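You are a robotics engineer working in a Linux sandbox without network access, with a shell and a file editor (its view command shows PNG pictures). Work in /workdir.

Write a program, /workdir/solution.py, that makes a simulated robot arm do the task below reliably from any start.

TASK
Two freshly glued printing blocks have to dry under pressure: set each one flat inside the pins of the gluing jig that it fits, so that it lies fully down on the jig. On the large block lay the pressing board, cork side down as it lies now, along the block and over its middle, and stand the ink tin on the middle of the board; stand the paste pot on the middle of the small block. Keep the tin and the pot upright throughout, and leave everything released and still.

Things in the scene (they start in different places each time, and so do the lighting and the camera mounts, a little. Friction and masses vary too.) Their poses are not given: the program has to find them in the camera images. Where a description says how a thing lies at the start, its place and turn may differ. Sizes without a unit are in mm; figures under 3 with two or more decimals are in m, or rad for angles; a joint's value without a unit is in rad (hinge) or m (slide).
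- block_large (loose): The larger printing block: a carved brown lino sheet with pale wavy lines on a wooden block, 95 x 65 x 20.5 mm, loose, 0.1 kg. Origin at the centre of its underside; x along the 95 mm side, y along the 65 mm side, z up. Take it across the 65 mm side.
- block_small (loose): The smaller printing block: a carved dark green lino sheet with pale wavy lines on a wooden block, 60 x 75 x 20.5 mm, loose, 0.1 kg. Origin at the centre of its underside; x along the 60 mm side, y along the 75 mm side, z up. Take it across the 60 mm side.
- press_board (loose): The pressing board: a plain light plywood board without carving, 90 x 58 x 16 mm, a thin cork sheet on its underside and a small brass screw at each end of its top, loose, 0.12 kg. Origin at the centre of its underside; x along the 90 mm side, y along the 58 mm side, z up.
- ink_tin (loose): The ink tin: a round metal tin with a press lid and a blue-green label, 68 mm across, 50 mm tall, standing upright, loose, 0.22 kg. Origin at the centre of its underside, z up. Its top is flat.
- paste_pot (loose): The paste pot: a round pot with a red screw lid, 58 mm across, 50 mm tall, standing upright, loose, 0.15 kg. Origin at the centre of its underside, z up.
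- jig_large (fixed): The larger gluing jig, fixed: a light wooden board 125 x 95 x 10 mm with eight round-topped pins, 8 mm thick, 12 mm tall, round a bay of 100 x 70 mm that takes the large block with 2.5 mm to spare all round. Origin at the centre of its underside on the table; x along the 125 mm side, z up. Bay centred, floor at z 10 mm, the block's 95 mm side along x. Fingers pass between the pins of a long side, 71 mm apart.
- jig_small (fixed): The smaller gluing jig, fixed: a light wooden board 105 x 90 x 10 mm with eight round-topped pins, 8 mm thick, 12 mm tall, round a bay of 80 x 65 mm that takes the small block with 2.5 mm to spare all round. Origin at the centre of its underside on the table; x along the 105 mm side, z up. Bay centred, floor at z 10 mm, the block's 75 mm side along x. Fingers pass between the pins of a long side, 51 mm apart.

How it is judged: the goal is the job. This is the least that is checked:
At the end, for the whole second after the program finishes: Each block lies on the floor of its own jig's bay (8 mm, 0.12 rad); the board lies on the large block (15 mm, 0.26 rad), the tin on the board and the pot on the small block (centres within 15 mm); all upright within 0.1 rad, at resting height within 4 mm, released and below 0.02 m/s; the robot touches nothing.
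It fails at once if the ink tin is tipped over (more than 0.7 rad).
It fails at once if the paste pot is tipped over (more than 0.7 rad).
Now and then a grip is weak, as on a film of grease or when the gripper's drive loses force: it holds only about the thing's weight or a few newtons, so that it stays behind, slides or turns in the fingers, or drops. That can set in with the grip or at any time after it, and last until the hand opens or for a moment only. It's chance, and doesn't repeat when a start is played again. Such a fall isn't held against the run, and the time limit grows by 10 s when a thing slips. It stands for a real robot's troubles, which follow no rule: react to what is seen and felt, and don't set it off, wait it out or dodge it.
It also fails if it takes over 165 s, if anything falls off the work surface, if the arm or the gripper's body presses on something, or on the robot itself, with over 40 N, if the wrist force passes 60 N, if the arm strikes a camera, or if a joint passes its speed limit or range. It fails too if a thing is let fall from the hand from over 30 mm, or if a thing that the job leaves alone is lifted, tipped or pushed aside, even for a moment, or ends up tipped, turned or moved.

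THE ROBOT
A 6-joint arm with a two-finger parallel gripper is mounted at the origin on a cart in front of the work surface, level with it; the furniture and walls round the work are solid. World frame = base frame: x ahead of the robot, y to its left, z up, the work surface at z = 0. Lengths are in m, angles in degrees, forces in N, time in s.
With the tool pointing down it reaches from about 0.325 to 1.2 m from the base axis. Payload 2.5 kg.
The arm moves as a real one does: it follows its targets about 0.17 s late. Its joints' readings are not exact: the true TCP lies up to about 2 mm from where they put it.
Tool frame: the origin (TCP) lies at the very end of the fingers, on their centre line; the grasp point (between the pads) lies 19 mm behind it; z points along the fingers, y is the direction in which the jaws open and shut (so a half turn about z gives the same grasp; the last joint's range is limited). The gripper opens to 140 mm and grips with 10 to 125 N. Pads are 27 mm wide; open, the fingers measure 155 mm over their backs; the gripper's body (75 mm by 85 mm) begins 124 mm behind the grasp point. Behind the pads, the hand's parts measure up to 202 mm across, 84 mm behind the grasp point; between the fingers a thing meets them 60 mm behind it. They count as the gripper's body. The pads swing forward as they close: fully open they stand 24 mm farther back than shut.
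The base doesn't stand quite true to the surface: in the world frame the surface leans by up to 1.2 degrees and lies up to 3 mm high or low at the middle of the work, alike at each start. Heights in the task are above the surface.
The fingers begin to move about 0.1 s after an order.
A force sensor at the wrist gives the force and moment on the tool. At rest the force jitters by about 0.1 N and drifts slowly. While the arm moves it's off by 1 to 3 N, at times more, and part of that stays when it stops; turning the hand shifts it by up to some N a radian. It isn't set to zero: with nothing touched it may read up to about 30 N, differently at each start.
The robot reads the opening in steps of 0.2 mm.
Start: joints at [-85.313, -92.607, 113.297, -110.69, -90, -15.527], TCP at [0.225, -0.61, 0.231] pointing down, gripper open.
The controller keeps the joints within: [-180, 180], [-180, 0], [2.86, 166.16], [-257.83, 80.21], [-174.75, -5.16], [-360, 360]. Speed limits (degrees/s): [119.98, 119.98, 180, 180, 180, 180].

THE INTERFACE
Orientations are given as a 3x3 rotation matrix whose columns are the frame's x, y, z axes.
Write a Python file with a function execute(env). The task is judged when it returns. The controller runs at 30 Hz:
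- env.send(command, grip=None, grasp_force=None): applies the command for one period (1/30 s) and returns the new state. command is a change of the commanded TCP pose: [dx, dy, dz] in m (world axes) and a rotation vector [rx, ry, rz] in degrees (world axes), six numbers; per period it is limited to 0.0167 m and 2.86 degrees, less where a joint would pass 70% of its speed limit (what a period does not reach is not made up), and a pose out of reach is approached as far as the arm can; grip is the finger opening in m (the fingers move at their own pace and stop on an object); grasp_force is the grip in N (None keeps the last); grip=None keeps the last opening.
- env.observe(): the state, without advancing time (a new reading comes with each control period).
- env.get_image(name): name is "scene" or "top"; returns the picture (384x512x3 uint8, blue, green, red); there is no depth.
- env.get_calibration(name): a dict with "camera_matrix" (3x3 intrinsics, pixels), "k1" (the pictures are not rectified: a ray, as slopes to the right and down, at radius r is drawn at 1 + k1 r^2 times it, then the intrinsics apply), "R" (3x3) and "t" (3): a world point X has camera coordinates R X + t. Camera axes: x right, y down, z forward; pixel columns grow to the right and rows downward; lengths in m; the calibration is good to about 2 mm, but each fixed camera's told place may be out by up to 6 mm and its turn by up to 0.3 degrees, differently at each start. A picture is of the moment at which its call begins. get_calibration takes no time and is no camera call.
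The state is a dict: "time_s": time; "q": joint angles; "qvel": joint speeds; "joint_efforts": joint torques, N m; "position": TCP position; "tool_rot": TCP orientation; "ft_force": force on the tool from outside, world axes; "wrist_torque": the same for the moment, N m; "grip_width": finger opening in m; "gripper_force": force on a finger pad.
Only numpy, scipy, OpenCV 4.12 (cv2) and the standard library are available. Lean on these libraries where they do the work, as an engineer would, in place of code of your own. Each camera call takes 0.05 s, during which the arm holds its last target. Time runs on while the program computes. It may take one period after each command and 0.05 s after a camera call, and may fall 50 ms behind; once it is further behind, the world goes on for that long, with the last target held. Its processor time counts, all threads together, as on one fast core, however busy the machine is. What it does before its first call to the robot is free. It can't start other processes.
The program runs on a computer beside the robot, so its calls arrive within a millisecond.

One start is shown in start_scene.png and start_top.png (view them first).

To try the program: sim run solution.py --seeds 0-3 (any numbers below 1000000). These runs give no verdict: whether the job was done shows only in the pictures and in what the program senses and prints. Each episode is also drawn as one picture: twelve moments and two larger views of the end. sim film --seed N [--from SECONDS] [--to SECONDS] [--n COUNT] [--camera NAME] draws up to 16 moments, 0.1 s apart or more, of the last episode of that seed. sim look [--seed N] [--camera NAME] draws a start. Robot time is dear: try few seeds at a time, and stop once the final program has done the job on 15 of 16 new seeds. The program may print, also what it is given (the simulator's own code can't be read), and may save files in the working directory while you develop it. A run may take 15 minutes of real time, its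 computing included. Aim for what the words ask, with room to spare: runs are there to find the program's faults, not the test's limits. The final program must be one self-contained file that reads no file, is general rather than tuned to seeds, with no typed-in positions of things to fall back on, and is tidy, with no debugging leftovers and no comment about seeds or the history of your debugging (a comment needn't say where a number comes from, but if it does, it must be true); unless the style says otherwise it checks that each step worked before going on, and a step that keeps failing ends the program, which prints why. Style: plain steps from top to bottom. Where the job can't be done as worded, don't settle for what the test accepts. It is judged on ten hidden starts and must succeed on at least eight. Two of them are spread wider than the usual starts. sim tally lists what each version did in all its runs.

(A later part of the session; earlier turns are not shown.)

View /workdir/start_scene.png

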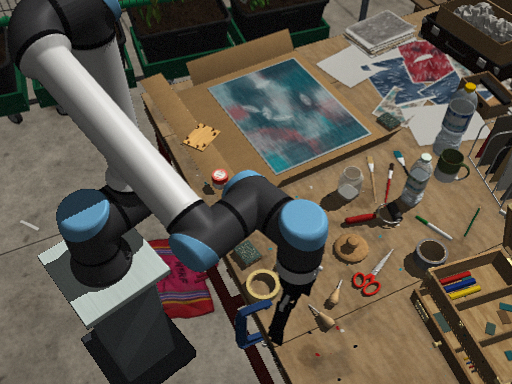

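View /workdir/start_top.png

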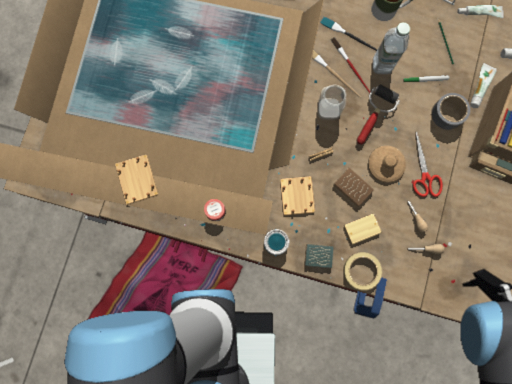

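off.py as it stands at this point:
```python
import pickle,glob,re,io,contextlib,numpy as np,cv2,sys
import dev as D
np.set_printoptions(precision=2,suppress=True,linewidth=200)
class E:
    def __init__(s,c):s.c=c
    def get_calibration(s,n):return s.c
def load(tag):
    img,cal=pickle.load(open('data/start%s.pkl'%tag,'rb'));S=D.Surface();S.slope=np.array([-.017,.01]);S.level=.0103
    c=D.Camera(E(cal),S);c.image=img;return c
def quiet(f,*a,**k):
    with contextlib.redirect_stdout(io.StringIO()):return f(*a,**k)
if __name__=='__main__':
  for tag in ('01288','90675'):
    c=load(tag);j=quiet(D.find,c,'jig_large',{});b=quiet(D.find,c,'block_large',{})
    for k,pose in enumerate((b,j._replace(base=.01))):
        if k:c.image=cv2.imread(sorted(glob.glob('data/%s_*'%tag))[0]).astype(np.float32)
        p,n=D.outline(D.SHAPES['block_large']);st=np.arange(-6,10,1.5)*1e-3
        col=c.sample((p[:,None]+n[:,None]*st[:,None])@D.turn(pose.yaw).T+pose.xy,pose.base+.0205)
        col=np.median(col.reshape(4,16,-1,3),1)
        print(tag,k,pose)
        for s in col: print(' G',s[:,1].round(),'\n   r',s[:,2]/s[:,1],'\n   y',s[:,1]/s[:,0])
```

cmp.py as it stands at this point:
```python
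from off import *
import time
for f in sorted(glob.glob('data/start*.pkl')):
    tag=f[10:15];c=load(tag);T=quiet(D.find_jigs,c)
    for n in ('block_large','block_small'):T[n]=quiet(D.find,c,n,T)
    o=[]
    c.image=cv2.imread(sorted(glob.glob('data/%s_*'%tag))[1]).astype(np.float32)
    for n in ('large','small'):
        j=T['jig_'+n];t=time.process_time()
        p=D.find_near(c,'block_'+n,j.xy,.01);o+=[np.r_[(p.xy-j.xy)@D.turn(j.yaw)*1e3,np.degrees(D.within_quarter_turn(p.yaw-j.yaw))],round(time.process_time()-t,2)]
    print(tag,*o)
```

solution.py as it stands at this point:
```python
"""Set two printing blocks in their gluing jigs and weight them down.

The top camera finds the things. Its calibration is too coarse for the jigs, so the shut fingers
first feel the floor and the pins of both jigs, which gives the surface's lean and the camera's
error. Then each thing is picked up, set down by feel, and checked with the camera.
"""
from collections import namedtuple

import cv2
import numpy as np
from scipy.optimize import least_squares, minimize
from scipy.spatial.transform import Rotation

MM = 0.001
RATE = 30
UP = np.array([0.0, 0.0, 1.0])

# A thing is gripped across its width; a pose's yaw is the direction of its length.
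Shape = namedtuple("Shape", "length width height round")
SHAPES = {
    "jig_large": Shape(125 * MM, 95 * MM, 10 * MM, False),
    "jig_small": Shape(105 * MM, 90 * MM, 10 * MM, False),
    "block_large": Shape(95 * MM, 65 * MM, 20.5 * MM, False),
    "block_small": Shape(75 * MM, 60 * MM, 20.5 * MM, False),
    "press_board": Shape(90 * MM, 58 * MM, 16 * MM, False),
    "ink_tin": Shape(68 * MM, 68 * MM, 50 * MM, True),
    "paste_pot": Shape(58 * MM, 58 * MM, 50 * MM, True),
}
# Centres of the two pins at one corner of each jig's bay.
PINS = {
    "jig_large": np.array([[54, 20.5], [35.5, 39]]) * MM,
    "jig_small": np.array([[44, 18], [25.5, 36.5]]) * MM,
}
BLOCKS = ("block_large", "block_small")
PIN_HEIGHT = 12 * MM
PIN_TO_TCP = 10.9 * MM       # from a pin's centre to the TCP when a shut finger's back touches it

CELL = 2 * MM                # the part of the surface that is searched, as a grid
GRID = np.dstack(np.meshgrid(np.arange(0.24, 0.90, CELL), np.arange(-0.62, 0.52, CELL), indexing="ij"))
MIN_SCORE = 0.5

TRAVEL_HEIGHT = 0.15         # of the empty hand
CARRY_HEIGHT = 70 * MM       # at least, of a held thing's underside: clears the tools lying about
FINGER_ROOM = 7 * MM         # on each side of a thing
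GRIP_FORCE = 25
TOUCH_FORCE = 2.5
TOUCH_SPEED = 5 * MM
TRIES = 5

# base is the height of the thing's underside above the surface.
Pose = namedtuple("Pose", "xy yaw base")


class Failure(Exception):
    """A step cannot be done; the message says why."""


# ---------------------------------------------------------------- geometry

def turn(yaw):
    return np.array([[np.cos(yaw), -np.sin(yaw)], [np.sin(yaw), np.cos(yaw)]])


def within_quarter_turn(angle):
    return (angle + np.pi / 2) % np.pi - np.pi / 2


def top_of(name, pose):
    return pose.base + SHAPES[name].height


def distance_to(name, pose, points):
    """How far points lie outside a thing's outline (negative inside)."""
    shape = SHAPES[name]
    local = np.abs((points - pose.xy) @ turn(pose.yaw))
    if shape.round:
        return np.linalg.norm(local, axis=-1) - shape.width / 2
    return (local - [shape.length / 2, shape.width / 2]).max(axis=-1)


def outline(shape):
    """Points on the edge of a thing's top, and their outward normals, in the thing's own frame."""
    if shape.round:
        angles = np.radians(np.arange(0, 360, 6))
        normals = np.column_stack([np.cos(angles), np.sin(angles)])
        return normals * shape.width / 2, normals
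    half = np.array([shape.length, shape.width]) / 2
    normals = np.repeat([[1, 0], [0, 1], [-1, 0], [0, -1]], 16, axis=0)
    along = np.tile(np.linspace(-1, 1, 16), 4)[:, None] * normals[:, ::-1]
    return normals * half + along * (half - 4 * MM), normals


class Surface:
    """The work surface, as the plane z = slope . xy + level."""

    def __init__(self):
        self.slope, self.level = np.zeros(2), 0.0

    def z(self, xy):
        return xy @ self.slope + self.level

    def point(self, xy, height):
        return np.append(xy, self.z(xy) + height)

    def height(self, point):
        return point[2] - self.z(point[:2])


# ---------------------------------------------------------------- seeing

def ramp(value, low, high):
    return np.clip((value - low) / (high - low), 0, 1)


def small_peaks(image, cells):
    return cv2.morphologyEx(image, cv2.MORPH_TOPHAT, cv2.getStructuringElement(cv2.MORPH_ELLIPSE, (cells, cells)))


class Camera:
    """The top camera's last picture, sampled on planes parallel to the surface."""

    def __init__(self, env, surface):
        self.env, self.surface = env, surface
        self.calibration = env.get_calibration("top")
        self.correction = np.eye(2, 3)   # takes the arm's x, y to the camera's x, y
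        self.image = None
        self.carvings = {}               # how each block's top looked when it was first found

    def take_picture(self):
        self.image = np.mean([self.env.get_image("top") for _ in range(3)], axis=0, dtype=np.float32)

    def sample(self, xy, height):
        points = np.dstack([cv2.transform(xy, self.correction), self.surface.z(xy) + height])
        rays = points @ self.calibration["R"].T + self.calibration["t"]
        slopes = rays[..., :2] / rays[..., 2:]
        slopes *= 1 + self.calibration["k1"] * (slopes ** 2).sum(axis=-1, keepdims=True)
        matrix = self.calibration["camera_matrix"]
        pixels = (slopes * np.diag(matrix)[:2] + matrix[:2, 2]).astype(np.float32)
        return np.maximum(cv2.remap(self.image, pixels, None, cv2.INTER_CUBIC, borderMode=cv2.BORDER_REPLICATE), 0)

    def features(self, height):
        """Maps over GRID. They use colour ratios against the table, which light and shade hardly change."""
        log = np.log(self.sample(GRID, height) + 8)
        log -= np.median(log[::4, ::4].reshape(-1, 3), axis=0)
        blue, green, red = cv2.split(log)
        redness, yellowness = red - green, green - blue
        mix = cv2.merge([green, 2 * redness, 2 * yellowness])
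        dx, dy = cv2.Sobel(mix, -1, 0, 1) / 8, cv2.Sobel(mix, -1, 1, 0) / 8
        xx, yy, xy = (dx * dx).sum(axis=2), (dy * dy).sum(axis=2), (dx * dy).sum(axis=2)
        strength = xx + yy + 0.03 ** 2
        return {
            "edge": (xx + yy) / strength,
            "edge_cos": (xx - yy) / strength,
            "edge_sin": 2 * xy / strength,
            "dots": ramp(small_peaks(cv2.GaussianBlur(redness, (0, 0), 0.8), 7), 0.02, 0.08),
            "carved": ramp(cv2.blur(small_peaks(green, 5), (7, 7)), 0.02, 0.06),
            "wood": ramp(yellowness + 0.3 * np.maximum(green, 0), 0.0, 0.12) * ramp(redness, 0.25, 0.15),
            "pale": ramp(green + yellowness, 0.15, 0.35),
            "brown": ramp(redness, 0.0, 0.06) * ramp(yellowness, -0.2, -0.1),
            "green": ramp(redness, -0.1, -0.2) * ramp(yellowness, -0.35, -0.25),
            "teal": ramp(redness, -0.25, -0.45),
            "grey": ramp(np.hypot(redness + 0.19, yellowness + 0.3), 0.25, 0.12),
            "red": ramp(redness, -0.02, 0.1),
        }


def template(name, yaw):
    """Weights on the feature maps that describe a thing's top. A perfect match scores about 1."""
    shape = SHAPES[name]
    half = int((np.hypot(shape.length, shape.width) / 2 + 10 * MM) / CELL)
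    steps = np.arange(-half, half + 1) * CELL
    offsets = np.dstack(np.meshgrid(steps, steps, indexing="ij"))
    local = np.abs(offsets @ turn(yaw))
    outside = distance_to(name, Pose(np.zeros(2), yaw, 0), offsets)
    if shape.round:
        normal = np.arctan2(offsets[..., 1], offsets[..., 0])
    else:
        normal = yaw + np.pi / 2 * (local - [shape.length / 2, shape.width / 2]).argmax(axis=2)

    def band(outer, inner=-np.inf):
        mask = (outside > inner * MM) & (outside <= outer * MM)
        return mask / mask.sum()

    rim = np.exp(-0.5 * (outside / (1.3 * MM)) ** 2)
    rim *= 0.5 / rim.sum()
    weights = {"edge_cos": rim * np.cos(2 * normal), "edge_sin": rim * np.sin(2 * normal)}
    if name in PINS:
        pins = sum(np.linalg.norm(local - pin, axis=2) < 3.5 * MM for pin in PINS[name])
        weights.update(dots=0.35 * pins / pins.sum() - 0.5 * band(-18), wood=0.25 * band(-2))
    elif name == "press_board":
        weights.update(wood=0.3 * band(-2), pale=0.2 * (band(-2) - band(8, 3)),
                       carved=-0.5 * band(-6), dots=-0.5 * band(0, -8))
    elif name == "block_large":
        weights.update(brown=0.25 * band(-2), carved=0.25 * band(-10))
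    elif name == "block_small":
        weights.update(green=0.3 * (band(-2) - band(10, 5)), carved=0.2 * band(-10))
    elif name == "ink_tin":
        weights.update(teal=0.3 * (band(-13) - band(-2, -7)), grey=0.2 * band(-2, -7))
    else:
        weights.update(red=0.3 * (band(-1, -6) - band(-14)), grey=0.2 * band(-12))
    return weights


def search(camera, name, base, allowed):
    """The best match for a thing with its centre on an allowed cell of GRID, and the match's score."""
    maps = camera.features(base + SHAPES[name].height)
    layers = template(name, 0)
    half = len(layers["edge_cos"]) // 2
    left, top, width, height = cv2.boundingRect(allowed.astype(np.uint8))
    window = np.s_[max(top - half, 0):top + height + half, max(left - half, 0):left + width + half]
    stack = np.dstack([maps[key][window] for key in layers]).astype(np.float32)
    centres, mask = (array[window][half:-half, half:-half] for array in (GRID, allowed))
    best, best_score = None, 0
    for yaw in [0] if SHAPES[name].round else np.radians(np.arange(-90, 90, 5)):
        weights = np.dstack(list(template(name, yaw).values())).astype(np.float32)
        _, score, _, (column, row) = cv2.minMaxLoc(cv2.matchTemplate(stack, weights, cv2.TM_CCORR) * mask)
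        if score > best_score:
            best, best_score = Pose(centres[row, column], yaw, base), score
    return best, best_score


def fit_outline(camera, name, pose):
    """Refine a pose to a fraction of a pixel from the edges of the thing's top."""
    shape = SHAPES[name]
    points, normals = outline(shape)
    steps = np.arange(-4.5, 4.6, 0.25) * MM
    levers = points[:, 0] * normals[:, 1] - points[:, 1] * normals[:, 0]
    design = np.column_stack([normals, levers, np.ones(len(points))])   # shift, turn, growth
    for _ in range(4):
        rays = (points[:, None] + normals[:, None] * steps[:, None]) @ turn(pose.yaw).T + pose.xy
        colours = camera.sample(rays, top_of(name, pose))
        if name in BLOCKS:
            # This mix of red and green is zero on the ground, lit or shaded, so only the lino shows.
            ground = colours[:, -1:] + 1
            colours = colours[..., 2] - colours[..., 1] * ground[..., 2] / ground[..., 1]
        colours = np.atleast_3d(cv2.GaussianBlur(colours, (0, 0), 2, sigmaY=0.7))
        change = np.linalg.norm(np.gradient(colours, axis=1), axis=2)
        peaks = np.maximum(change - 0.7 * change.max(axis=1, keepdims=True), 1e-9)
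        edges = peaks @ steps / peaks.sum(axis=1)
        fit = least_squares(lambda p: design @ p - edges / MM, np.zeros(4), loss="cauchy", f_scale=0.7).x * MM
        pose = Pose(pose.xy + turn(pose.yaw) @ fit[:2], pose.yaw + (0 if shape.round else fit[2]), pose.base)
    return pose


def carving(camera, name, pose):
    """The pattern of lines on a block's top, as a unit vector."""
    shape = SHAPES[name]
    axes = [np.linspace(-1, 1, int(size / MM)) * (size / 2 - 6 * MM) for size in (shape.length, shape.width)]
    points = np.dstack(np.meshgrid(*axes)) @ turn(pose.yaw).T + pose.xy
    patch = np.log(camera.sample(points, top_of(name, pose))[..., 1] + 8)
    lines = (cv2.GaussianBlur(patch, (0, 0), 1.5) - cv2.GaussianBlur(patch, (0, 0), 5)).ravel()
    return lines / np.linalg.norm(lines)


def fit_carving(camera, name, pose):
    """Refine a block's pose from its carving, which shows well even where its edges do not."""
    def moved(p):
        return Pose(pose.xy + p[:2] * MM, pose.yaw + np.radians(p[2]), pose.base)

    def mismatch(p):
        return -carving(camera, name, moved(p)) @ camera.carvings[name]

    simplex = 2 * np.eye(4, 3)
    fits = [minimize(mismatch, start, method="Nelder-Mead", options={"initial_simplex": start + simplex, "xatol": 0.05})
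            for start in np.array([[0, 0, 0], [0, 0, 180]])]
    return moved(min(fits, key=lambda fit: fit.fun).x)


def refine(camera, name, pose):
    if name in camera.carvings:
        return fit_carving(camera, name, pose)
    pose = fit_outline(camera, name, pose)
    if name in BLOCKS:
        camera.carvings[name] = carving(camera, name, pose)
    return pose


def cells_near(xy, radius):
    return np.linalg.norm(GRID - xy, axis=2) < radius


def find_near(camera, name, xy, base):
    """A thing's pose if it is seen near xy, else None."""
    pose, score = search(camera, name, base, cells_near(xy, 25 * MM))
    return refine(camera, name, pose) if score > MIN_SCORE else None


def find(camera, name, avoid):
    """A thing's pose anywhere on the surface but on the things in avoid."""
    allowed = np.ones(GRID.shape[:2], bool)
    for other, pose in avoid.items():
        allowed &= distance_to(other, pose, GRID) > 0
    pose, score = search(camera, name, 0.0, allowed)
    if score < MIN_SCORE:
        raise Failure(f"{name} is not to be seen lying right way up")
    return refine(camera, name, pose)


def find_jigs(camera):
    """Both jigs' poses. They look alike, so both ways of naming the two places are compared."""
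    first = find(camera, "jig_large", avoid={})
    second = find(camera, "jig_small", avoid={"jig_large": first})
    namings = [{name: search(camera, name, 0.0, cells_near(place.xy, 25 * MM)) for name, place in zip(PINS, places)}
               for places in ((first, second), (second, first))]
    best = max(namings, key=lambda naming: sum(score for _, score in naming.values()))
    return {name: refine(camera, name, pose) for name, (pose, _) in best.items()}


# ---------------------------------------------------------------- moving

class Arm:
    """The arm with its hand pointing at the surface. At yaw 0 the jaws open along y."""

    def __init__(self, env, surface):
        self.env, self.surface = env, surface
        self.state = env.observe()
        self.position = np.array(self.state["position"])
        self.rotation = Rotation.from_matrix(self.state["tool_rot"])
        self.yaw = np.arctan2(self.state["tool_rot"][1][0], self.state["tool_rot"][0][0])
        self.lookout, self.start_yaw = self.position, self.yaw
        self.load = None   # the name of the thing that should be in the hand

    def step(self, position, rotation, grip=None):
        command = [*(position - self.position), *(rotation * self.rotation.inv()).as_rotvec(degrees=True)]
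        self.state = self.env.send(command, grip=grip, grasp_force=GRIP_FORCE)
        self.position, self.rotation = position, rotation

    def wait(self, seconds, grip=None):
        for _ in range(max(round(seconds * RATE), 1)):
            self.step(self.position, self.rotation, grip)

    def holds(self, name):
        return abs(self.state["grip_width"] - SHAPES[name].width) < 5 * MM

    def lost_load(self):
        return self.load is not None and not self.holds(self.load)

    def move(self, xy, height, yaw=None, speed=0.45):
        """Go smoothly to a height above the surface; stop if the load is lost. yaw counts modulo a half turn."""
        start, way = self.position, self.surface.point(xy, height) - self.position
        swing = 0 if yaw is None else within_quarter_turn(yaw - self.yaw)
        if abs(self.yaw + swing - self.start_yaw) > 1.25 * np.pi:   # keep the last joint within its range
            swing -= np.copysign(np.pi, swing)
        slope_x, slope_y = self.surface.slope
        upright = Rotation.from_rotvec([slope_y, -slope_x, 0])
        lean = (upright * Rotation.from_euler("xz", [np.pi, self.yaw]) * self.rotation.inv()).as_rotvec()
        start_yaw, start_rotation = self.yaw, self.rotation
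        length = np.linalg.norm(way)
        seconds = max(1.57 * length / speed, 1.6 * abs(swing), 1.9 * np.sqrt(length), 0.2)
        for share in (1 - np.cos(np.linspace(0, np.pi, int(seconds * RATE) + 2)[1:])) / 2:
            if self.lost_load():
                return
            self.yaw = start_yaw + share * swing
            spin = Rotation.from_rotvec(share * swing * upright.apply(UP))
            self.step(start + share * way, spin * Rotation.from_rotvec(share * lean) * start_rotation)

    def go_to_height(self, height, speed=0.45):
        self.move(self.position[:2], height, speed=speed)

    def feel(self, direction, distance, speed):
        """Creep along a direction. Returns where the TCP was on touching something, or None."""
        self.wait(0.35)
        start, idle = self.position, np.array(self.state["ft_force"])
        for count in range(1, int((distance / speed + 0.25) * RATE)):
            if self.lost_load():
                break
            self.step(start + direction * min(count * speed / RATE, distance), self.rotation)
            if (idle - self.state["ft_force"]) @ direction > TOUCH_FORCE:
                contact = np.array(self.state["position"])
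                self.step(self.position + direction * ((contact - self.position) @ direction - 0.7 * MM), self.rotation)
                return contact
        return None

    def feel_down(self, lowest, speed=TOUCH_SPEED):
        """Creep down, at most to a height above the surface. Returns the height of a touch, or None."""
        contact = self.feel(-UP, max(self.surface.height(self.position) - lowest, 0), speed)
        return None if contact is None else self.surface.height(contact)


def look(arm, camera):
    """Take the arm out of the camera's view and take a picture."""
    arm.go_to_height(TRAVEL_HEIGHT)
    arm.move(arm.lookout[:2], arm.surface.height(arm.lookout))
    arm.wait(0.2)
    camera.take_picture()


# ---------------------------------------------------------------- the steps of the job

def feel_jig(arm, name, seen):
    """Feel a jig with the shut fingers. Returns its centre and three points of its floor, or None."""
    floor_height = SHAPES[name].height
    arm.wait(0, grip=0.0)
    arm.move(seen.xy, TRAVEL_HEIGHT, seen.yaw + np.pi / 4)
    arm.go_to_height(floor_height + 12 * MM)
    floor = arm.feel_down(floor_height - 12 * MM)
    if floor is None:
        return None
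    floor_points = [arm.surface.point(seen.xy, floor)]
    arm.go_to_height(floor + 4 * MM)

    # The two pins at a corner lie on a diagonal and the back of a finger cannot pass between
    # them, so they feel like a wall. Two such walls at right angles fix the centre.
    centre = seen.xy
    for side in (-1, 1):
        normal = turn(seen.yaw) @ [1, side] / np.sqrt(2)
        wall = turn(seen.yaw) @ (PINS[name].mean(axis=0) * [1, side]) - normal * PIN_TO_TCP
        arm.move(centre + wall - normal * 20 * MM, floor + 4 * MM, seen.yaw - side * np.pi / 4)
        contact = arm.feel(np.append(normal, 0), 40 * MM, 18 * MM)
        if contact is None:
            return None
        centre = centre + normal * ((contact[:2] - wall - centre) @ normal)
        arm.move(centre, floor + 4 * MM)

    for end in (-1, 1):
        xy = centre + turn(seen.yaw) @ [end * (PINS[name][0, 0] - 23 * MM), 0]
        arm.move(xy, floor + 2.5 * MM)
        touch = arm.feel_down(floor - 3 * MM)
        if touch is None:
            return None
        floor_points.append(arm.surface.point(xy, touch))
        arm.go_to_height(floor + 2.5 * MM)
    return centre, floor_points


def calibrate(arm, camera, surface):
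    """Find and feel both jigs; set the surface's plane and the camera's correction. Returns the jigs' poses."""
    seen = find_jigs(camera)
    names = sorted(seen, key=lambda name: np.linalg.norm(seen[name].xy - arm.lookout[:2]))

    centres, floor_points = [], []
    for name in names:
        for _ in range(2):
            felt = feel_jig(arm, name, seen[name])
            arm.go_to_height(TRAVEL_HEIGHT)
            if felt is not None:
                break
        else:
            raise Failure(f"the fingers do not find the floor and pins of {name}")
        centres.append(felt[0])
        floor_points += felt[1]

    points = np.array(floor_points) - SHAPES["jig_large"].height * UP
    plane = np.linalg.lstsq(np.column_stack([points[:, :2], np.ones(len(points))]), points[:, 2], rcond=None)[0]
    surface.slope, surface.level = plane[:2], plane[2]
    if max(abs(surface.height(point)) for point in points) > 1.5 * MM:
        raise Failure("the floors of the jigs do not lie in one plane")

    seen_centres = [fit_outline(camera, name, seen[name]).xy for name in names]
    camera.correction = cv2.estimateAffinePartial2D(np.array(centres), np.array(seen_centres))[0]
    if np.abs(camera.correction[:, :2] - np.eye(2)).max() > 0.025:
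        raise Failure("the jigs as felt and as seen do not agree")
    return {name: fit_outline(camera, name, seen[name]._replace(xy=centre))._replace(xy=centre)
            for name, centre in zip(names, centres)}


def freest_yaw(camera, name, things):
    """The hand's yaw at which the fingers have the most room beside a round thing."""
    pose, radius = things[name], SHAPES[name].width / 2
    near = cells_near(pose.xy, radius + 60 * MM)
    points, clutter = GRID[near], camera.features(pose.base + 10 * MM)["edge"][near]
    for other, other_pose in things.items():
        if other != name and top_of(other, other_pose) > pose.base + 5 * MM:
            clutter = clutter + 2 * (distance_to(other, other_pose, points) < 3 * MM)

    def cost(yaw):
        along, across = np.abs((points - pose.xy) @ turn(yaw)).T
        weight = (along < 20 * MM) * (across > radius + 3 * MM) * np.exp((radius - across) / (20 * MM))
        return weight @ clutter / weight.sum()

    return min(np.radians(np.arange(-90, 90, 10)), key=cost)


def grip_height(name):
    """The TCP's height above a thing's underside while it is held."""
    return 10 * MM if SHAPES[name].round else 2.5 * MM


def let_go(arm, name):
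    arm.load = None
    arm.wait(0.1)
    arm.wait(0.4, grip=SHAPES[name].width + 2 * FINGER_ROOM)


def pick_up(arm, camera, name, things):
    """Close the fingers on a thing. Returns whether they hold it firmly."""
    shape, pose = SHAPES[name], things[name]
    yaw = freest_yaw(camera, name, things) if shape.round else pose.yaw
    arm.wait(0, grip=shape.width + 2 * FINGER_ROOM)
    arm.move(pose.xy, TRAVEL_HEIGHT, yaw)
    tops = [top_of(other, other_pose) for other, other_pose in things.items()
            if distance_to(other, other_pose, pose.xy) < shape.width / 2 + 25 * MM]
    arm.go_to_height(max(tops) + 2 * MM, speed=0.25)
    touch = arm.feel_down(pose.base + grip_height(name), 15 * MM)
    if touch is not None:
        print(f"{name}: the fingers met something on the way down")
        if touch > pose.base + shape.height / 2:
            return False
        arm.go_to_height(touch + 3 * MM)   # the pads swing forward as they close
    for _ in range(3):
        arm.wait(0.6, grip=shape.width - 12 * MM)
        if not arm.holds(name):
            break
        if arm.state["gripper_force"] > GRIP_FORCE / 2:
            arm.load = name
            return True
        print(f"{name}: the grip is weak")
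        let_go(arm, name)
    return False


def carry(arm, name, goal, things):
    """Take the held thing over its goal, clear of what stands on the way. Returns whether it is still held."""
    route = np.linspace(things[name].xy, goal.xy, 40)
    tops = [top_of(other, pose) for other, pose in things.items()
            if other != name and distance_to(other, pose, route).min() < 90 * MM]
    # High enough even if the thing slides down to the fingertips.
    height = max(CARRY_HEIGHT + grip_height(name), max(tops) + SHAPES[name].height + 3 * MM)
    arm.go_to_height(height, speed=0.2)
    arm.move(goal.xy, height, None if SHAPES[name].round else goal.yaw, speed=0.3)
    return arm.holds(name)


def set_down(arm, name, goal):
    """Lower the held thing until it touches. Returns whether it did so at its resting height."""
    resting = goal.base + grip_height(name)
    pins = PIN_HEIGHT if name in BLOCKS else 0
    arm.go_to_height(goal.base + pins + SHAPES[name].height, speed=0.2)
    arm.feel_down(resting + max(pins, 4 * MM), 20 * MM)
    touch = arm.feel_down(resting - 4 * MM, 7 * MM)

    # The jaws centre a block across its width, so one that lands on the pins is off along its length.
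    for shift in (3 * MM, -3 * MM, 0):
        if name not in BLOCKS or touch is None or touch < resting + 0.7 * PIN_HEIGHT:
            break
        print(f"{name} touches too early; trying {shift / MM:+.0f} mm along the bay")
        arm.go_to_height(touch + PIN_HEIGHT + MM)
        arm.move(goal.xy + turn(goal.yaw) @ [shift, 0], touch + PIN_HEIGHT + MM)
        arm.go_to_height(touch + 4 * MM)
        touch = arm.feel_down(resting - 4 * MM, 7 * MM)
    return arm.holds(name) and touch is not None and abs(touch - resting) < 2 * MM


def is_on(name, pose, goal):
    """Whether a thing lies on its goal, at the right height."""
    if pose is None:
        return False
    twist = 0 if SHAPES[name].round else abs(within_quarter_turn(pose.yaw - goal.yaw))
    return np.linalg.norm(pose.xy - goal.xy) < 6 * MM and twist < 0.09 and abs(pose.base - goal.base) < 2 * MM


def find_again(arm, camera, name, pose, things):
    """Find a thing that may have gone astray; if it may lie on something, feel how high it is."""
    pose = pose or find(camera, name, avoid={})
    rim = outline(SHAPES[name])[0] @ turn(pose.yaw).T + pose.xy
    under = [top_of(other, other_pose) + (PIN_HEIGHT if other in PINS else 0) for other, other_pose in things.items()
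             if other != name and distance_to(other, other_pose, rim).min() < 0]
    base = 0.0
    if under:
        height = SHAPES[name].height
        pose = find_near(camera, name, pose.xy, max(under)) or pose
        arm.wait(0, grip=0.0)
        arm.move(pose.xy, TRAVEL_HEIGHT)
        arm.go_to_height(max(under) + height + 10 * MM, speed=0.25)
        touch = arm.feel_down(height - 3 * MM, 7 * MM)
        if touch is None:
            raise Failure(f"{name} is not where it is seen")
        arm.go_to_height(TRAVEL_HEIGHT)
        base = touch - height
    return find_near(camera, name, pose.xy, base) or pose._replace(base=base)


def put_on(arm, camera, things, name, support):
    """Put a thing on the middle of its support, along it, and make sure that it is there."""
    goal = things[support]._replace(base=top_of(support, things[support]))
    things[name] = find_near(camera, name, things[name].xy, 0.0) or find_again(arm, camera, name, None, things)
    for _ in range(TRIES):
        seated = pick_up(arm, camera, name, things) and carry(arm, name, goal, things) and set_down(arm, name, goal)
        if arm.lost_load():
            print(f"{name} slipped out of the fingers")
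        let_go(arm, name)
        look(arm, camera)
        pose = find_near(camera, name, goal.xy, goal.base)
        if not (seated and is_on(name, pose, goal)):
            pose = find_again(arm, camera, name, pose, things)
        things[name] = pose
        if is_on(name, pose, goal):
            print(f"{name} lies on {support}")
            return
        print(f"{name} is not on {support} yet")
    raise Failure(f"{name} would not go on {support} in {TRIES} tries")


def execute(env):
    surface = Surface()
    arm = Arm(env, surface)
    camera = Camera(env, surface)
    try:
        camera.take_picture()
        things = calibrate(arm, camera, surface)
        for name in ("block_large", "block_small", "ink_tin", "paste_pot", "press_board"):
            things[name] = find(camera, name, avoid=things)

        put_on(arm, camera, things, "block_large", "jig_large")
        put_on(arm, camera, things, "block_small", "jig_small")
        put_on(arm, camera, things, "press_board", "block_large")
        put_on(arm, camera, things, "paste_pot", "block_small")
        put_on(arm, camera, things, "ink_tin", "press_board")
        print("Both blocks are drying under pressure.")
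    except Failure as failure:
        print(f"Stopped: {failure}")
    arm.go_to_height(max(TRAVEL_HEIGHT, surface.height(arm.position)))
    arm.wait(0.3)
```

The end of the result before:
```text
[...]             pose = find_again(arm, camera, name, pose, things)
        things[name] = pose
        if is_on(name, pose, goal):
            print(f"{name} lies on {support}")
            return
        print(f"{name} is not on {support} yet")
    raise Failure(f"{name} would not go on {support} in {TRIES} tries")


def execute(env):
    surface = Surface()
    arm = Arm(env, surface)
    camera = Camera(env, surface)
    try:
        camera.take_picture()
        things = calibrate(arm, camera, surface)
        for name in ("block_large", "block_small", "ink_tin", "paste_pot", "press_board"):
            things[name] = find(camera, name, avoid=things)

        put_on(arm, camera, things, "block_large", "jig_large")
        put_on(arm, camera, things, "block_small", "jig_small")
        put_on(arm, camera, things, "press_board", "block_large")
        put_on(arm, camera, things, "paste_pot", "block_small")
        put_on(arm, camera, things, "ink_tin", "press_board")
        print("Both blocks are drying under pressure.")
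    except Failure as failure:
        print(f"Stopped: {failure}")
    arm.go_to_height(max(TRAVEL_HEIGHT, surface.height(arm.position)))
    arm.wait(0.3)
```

```bash
cd /workdir; python3 - <<'E'
s=open('dev.py').read()
def rep(a,b):
    global s
    assert s.count(a)==1,a
    s=s.replace(a,b)
rep('''    def holds(self, name):
        return abs(self.state["grip_width"] - SHAPES[name].width) < 5 * MM

    def lost_load(self):
        return self.load is not None and not self.holds(self.load)
''','''    def lost_load(self):
        """Whether the fingers have closed on the place where the load should be."""
        return self.load is not None and self.state["grip_width"] < SHAPES[self.load].width - 0.75 * SQUEEZE
''')
rep("GRIP_FORCE = 25","SQUEEZE = 12 * MM            # how much narrower than a thing the fingers are told to close\nGRIP_FORCE = 25")
rep("grip=shape.width - 12 * MM","grip=shape.width - SQUEEZE")
rep("        if not arm.holds(name):\n",'        if abs(arm.state["grip_width"] - shape.width) > 5 * MM:\n')
rep("    return arm.holds(name)\n","    return not arm.lost_load()\n")
rep("return arm.holds(name) and touch","return not arm.lost_load() and touch")
rep("normal * 20 * MM","normal * 24 * MM");rep("40 * MM, 18 * MM","48 * MM, 18 * MM")
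rep("def find(camera, name, avoid):","def find(camera, name, avoid, min_score=MIN_SCORE):")
rep("if score < MIN_SCORE:","if score < min_score:")
rep("pose or find(camera, name, avoid={})","pose or find(camera, name, avoid={}, min_score=STRAY_SCORE)")
rep("MIN_SCORE = 0.5","MIN_SCORE = 0.5\nSTRAY_SCORE = 0.6            # asked of a thing that went astray, which may not be in sight at all")
open('dev.py','w').write(s)
E
grep -v '#DBG' dev.py > solution.py; sim run solution.py --seeds 1000-1003
```

```text
seed 1000: ran (125.87 s, 7.38 s of it while the program computed)
  peaks (forces smoothed over 0.04 s; joint_speed as a share of its limit): {'wrist_N': 13.74, 'joint_speed': 0.49}
  printed:
    block_large lies on jig_large
    block_small lies on jig_small
    press_board lies on block_large
    paste_pot lies on block_small
    ink_tin lies on press_board
    Both blocks are drying under pressure.
seed 1001: stopped at 165.01 s: out of time (165.01 s, 8.7 s of it while the program computed)
  peaks (forces smoothed over 0.04 s; joint_speed as a share of its limit): {'wrist_N': 13.49, 'joint_speed': 0.49}
  printed:
    block_large lies on jig_large
    block_small is not on jig_small yet
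    block_small touches too early; trying +3 mm along the bay
    block_small touches too early; trying -3 mm along the bay
    block_small touches too early; trying +0 mm along the bay
    block_small is not on jig_small yet
    block_small lies on jig_small
    press_board lies on block_large
    paste_pot lies on block_small
seed 1002: ran (130.22 s, 6.99 s of it while the program computed)
  peaks (forces smoothed over 0.04 s; joint_speed as a share of its limit): {'wrist_N': 16.75, 'joint_speed': 0.49}
  printed:
    block_large lies on jig_large
    block_small lies on jig_small
    press_board lies on block_large
    paste_pot lies on block_small
    ink_tin lies on press_board
    Both blocks are drying under pressure.
seed 1003: ran (121.46 s, 6.79 s of it while the program computed)
  peaks (forces smoothed over 0.04 s; joint_speed as a share of its limit): {'wrist_N': 15.02, 'joint_speed': 0.55}
  printed:
    block_large lies on jig_large
    block_small lies on jig_small
    press_board lies on block_large
    paste_pot: the grip is weak
    paste_pot lies on block_small
    ink_tin lies on press_board
    Both blocks are drying under pressure.
seed 1000 drawn, picture: /workdir/pics/film_18_1000.png
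seed 1001 drawn, picture: /workdir/pics/film_18_1001.png
seed 1002 drawn, picture: /workdir/pics/film_18_1002.png
seed 1003 drawn, picture: /workdir/pics/film_18_1003.png
4 run
```

```bash
cd /workdir; sed 's/        put_on(arm, camera, things, "press_board", "block_large")/        return/' dev.py > ta.py; sim run ta.py --seeds 1001 | sed 's/np.float64//g'
```

View /workdir/pics/film_18_1001.png

```text
seed 1001: ran (130.18 s, 7.73 s of it while the program computed)
  peaks (forces smoothed over 0.04 s; joint_speed as a share of its limit): {'wrist_N': 13.5, 'joint_speed': 0.49}
  printed:
    TAG 92774
      find jig_large 0.88 Pose(xy=array([ 0.646, -0.262]), yaw=(0.2617993877991494), base=0.0)
      find jig_small 0.89 Pose(xy=array([0.57 , 0.238]), yaw=(-0.2617993877991494), base=0.0)
    plane [-0.01723368  0.00994137  0.01040181] [(-0.07), (0.04), (0.04), (-0.03), (0.02), (0.01)] shift [[ 0.69482652  6.42741401]
     [-1.31396213  6.74709238]] [0.99875205 0.00383876] 36.8667
      find block_large 0.81 Pose(xy=array([ 0.44 , -0.026]), yaw=(-1.5707963267948966), base=0.0)
      find block_small 0.89 Pose(xy=array([ 0.51 , -0.312]), yaw=(0.3490658503988659), base=0.0)
      find ink_tin 0.83 Pose(xy=array([ 0.458, -0.232]), yaw=0, base=0.0)
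      find paste_pot 0.84 Pose(xy=array([ 0.5  , -0.416]), yaw=0, base=0.0)
      find press_board 0.91 Pose(xy=array([0.478, 0.138]), yaw=(-0.3490658503988659), base=0.0)
      near block_large 0.81
      carving [(1.0), (0.62)]
      gripped block_large 0.063662 25.842654705047607 44.5583
      set block_large 0.29 0.063662 25.900838971138 52.025
      near block_large 0.74
      carving [(0.75), (0.61)]
      at block_large [-0.62 -1.44] 0.4 0.0
      at block_large [-0.62 -1.44] 0.4 0.0
    block_large lies on jig_large
      near block_small 0.89
      carving [(1.0), (0.4)]
      gripped block_small 0.058624 26.571543216705322 60.775
      set block_small 0.28 0.058624 26.975100338459015 68.275
      near block_small 0.86
      carving [(0.46), (0.48)]
      at block_small [-7.52 -0.7 ] 0.11 0.0
      near block_small 0.85
      carving [(0.47), (0.47)]
      near block_small 0.86
      carving [(0.46), (0.48)]
      at block_small [-7.31 -0.47] 0.12 -0.59
    block_small is not on jig_small yet
      gripped block_small 0.058853 26.13100916147232 85.4417
    block_small touches too early; trying +3 mm along the bay
    block_small touches too early; trying -3 mm along the bay
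    block_small touches too early; trying +0 mm along the bay
      set block_small 11.28 0.058853 26.19337946176529 93.975
      near block_small 0.88
      carving [(0.54), (0.4)]
      near block_small 0.87
      carving [(0.55), (0.4)]
      near block_small 0.87
      carving [(0.55), (0.4)]
      at block_small [ 4.59 -0.13] 3.14 6.9
    block_small is not on jig_small yet
      gripped block_small 0.05954 8.613434135913849 109.9833
    block_small: the grip is weak
      gripped block_small 0.059082 17.00285106897354 111.0833
      set block_small 3.62 0.059082 15.981727838516235 115.2833
      near block_small 0.86
      carving [(0.51), (0.45)]
      near block_small 0.86
      carving [(0.52), (0.44)]
      near block_small 0.86
      carving [(0.51), (0.45)]
      at block_small [0.72 0.56] 0.31 -0.57
    block_small lies on jig_small
seed 1001 drawn, picture: /workdir/pics/film_19_1001.png
1 run
```

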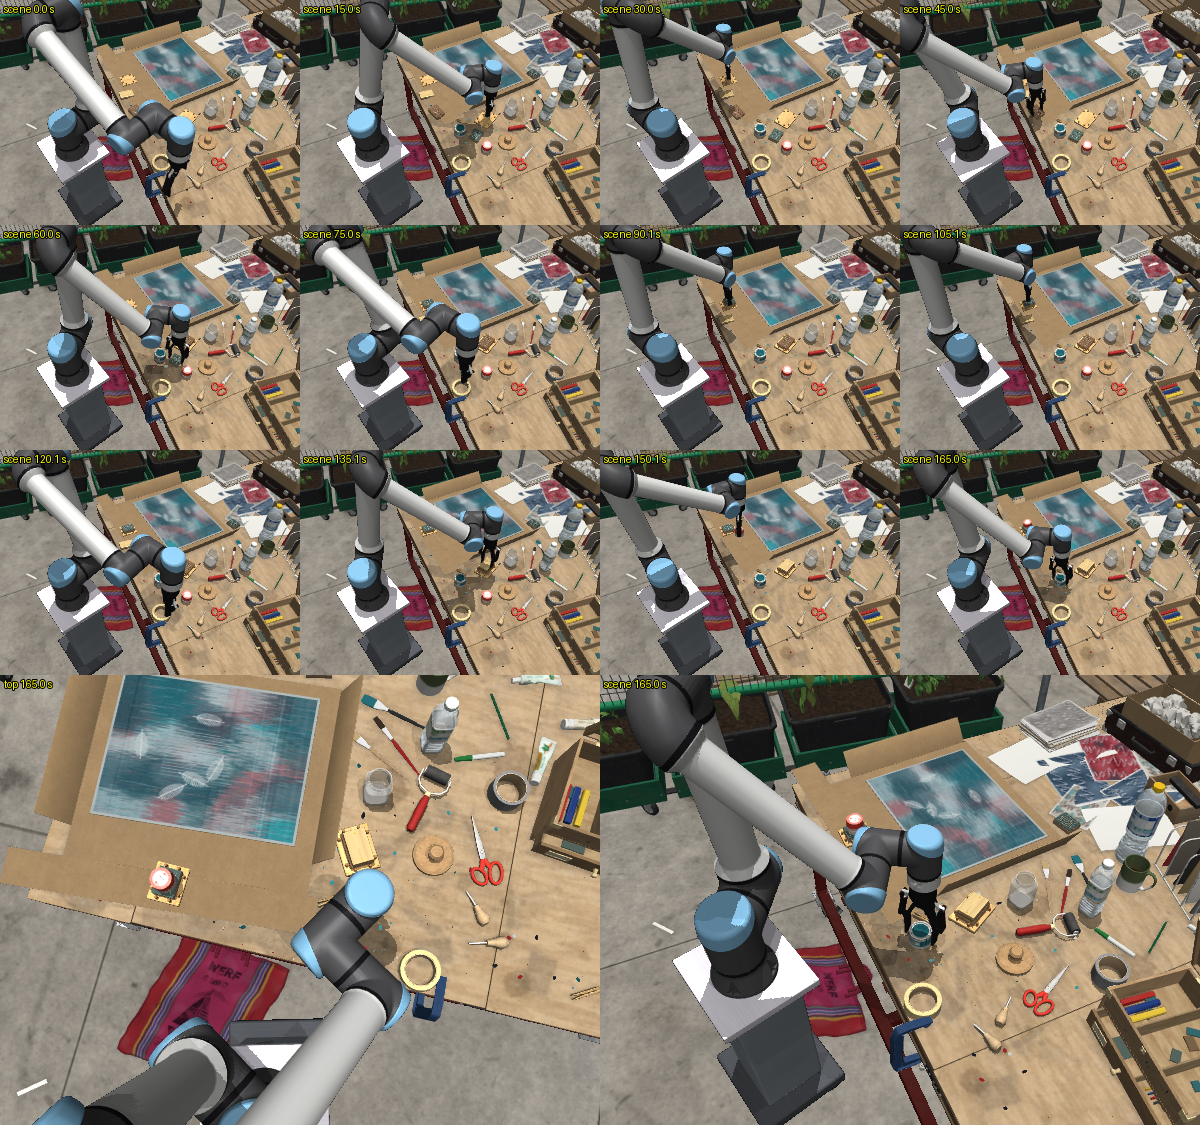

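```bash
cd /workdir; cat > cmp.py <<'E'
from off import *
for f in sorted(glob.glob('data/start*.pkl')):
    tag=f[10:15];c=load(tag);T=quiet(D.find_jigs,c)
    for n in ('block_large','block_small'):T[n]=quiet(D.find,c,n,T)
    fs=sorted(glob.glob('data/%s_*'%tag));fs=[x for x in fs if int(x[11:14])<(98 if tag in('21218','98135') else 80)]
    c.image=cv2.imread(fs[-1]).astype(np.float32);o=[]
    for n in ('large','small'):
        j=T['jig_'+n];b='block_'+n;p,_=D.search(c,b,.01,D.cells_near(j.xy,.025))
        for q in (p,D.fit_outline(c,b,p),quiet(D.fit_carving,c,b,p)):o+=['%5.1f %5.1f |'%tuple((q.xy-j.xy)@D.turn(j.yaw)*1e3)]
    print(tag,*o)
E
echo "      large: search | outline | carving || small: search | outline | carving"; OMP_NUM_THREADS=1 python3 cmp.py
```

```text
      large: search | outline | carving || small: search | outline | carving
01288  -0.7   1.2 |  -2.9  -0.2 |   1.4   0.7 |  -0.4  -1.6 |  -0.3  -1.3 |  -0.6  -0.8 |
07489   0.7  -0.5 |   1.1  -0.1 |  -0.2   0.8 |   1.5   0.9 |   1.3   0.8 |   0.3  -0.8 |
21218  -0.4  -0.8 |   2.8   5.2 |   0.7  -1.7 |   0.6  -1.7 |   0.7  -1.2 |   0.9   0.3 |
30522  -0.8  -0.2 |   0.7  -0.4 |   0.3  -1.7 |  -1.0  -2.4 |  -0.5  -1.3 |  -0.4  -0.3 |
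78840  -1.7  -2.8 |   0.3  -1.9 |   1.6   0.1 |   0.3  -0.9 |   0.7  -0.8 |   0.5  -1.1 |
87907  -1.5  -0.3 |   0.3  -1.5 |   1.7   0.2 |  -1.7  -1.9 |  -0.2  -1.3 |  -1.5  -0.6 |
90675  -1.2  -2.6 |  -2.7  -2.7 |  -0.5  -1.0 |  -0.1   0.2 |   0.1   0.3 |   1.2   0.1 |
92774  -4.2   2.0 |  -4.7   2.6 |  -0.6  -1.4 |  -1.2  -3.0 |   0.2  -1.0 |  -7.4  -0.7 |
98135  -1.1  -1.6 |  -0.5  -2.7 |  -2.1  -2.3 |  -0.6  -2.0 |  -0.7  -2.1 |   0.1  -1.7 |
```

```bash
cd /workdir; python3 - <<'E'
s=open('dev.py').read()
def rep(a,b):
    global s
    assert s.count(a)==1,a
    s=s.replace(a,b)
rep("        self.carvings = {}               # how each block's top looked when it was first found\n","        self.carving = None              # how the large block's top looked when it was first found\n")
rep("@ camera.carvings[name]","@ camera.carving")
rep('''    if name in camera.carvings:
        return fit_carving(camera, name, pose)
    pose = fit_outline(camera, name, pose)
    if name in BLOCKS:
        camera.carvings[name] = carving(camera, name, pose)
    return pose
''','''    """The brown block's edges hardly show against a jig, so once found it is followed by its carving."""
    if name != "block_large":
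        return fit_outline(camera, name, pose)
    if camera.carving is not None:
        return fit_carving(camera, name, pose)
    pose = fit_outline(camera, name, pose)
    camera.carving = carving(camera, name, pose)
    return pose
''')
rep('''"""Refine a block's pose from its carving, which shows well even where its edges do not."""''','''"""Refine a block's pose by matching its carving, either way round, to the remembered one."""''')
rep('''    return np.linalg.norm(pose.xy - goal.xy) < 6 * MM and twist < 0.09 and abs''','''    # A block that is this near and at floor height can only be inside the pins.
    near = 12 * MM if name in BLOCKS else 6 * MM
    return np.linalg.norm(pose.xy - goal.xy) < near and twist < 0.09 and abs''')
rep('''        things[name] = pose
        if is_on(name, pose, goal):
''','''        things[name] = pose
        if is_on(name, pose, goal):
            if name in BLOCKS:   # the pins fix its place better than the camera does
                things[name] = goal
''')
rep("goal.yaw, speed=0.3)","goal.yaw, speed=0.35)")
open('dev.py','w').write(s)
E
grep -v '#DBG' dev.py > solution.py
cat > inj2.py <<'E'

_pick=pick_up;_done=set();_carry=carry
def pick_up(arm,camera,name,things):
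    if name=='paste_pot' and name not in _done:
        _done.add(name);things=dict(things);things[name]=things[name]._replace(base=.02)
    return _pick(arm,camera,name,things)
def carry(arm,name,goal,things):
    if name=='ink_tin' and name not in _done:
        _done.add(name);arm.go_to_height(.022);arm.wait(.3);arm.wait(.3,grip=.085);arm.go_to_height(.07) if False else None
        arm.load=None;arm.go_to_height(.075);arm.wait(.2);arm.load=name;arm.wait(0,grip=.056)
    return _carry(arm,name,goal,things)
E
cat dev.py inj2.py > ta.py; sim run ta.py --seeds 1001 | uniq | grep -v "near\|find" | sed 's/np.float64//g'
```

```text
seed 1001: ran (140.23 s, 7.58 s of it while the program computed)
  peaks (forces smoothed over 0.04 s; joint_speed as a share of its limit): {'wrist_N': 19.69, 'joint_speed': 0.57}
  printed:
    TAG 92774
    plane [-0.01684875  0.00993471  0.01017062] [(-0.04), (0.01), (0.03), (-0.05), (0.03), (0.01)] shift [[ 0.71473379  6.40354519]
     [-0.9708209   6.92088483]] [0.99846718 0.00314423] 37.0083
      carving [(1.0), (0.62)]
      gripped block_large 0.063662 25.861321985721588 45.125
      set block_large 0.08 0.063662 26.151636242866516 52.625
      carving [(0.7), (0.6)]
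      at block_large [-0.38 -1.14] 0.92 0.0
    block_large lies on jig_large
      gripped block_small 0.05954 8.322575390338898 61.3083
    block_small: the grip is weak
      gripped block_small 0.058624 26.256980001926422 62.4083
      set block_small 0.25 0.058624 26.68514460325241 69.5083
      at block_small [ 0.51 -0.91] 0.46 0.0
    block_small lies on jig_small
      gripped press_board 0.056563 25.64797192811966 80.4083
      set press_board -0.27 0.056563 25.80909490585327 85.375
      at press_board [-1.01  0.36] 0.33 0.0
    press_board lies on block_large
      gripped paste_pot 0.056334 25.48331469297409 95.1167
      set paste_pot 19.88 0.056334 25.739970803260803 101.15
      at paste_pot [ 0.1  -0.09] 0.0 -0.52
    paste_pot lies on block_small
      gripped ink_tin 0.066868 26.35808676481247 118.65
    ink_tin slipped out of the fingers
      at ink_tin [-177.45   73.22] 0.0 -46.5
    ink_tin is not on press_board yet
      gripped ink_tin 0.066868 26.345052123069763 129.6833
      set ink_tin -0.3 0.066868 26.60123974084854 134.9833
      at ink_tin [-0.51  0.03] 0.0 0.0
    ink_tin lies on press_board
    Both blocks are drying under pressure.
seed 1001 drawn, picture: /workdir/pics/film_20_1001.png
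1 run
```

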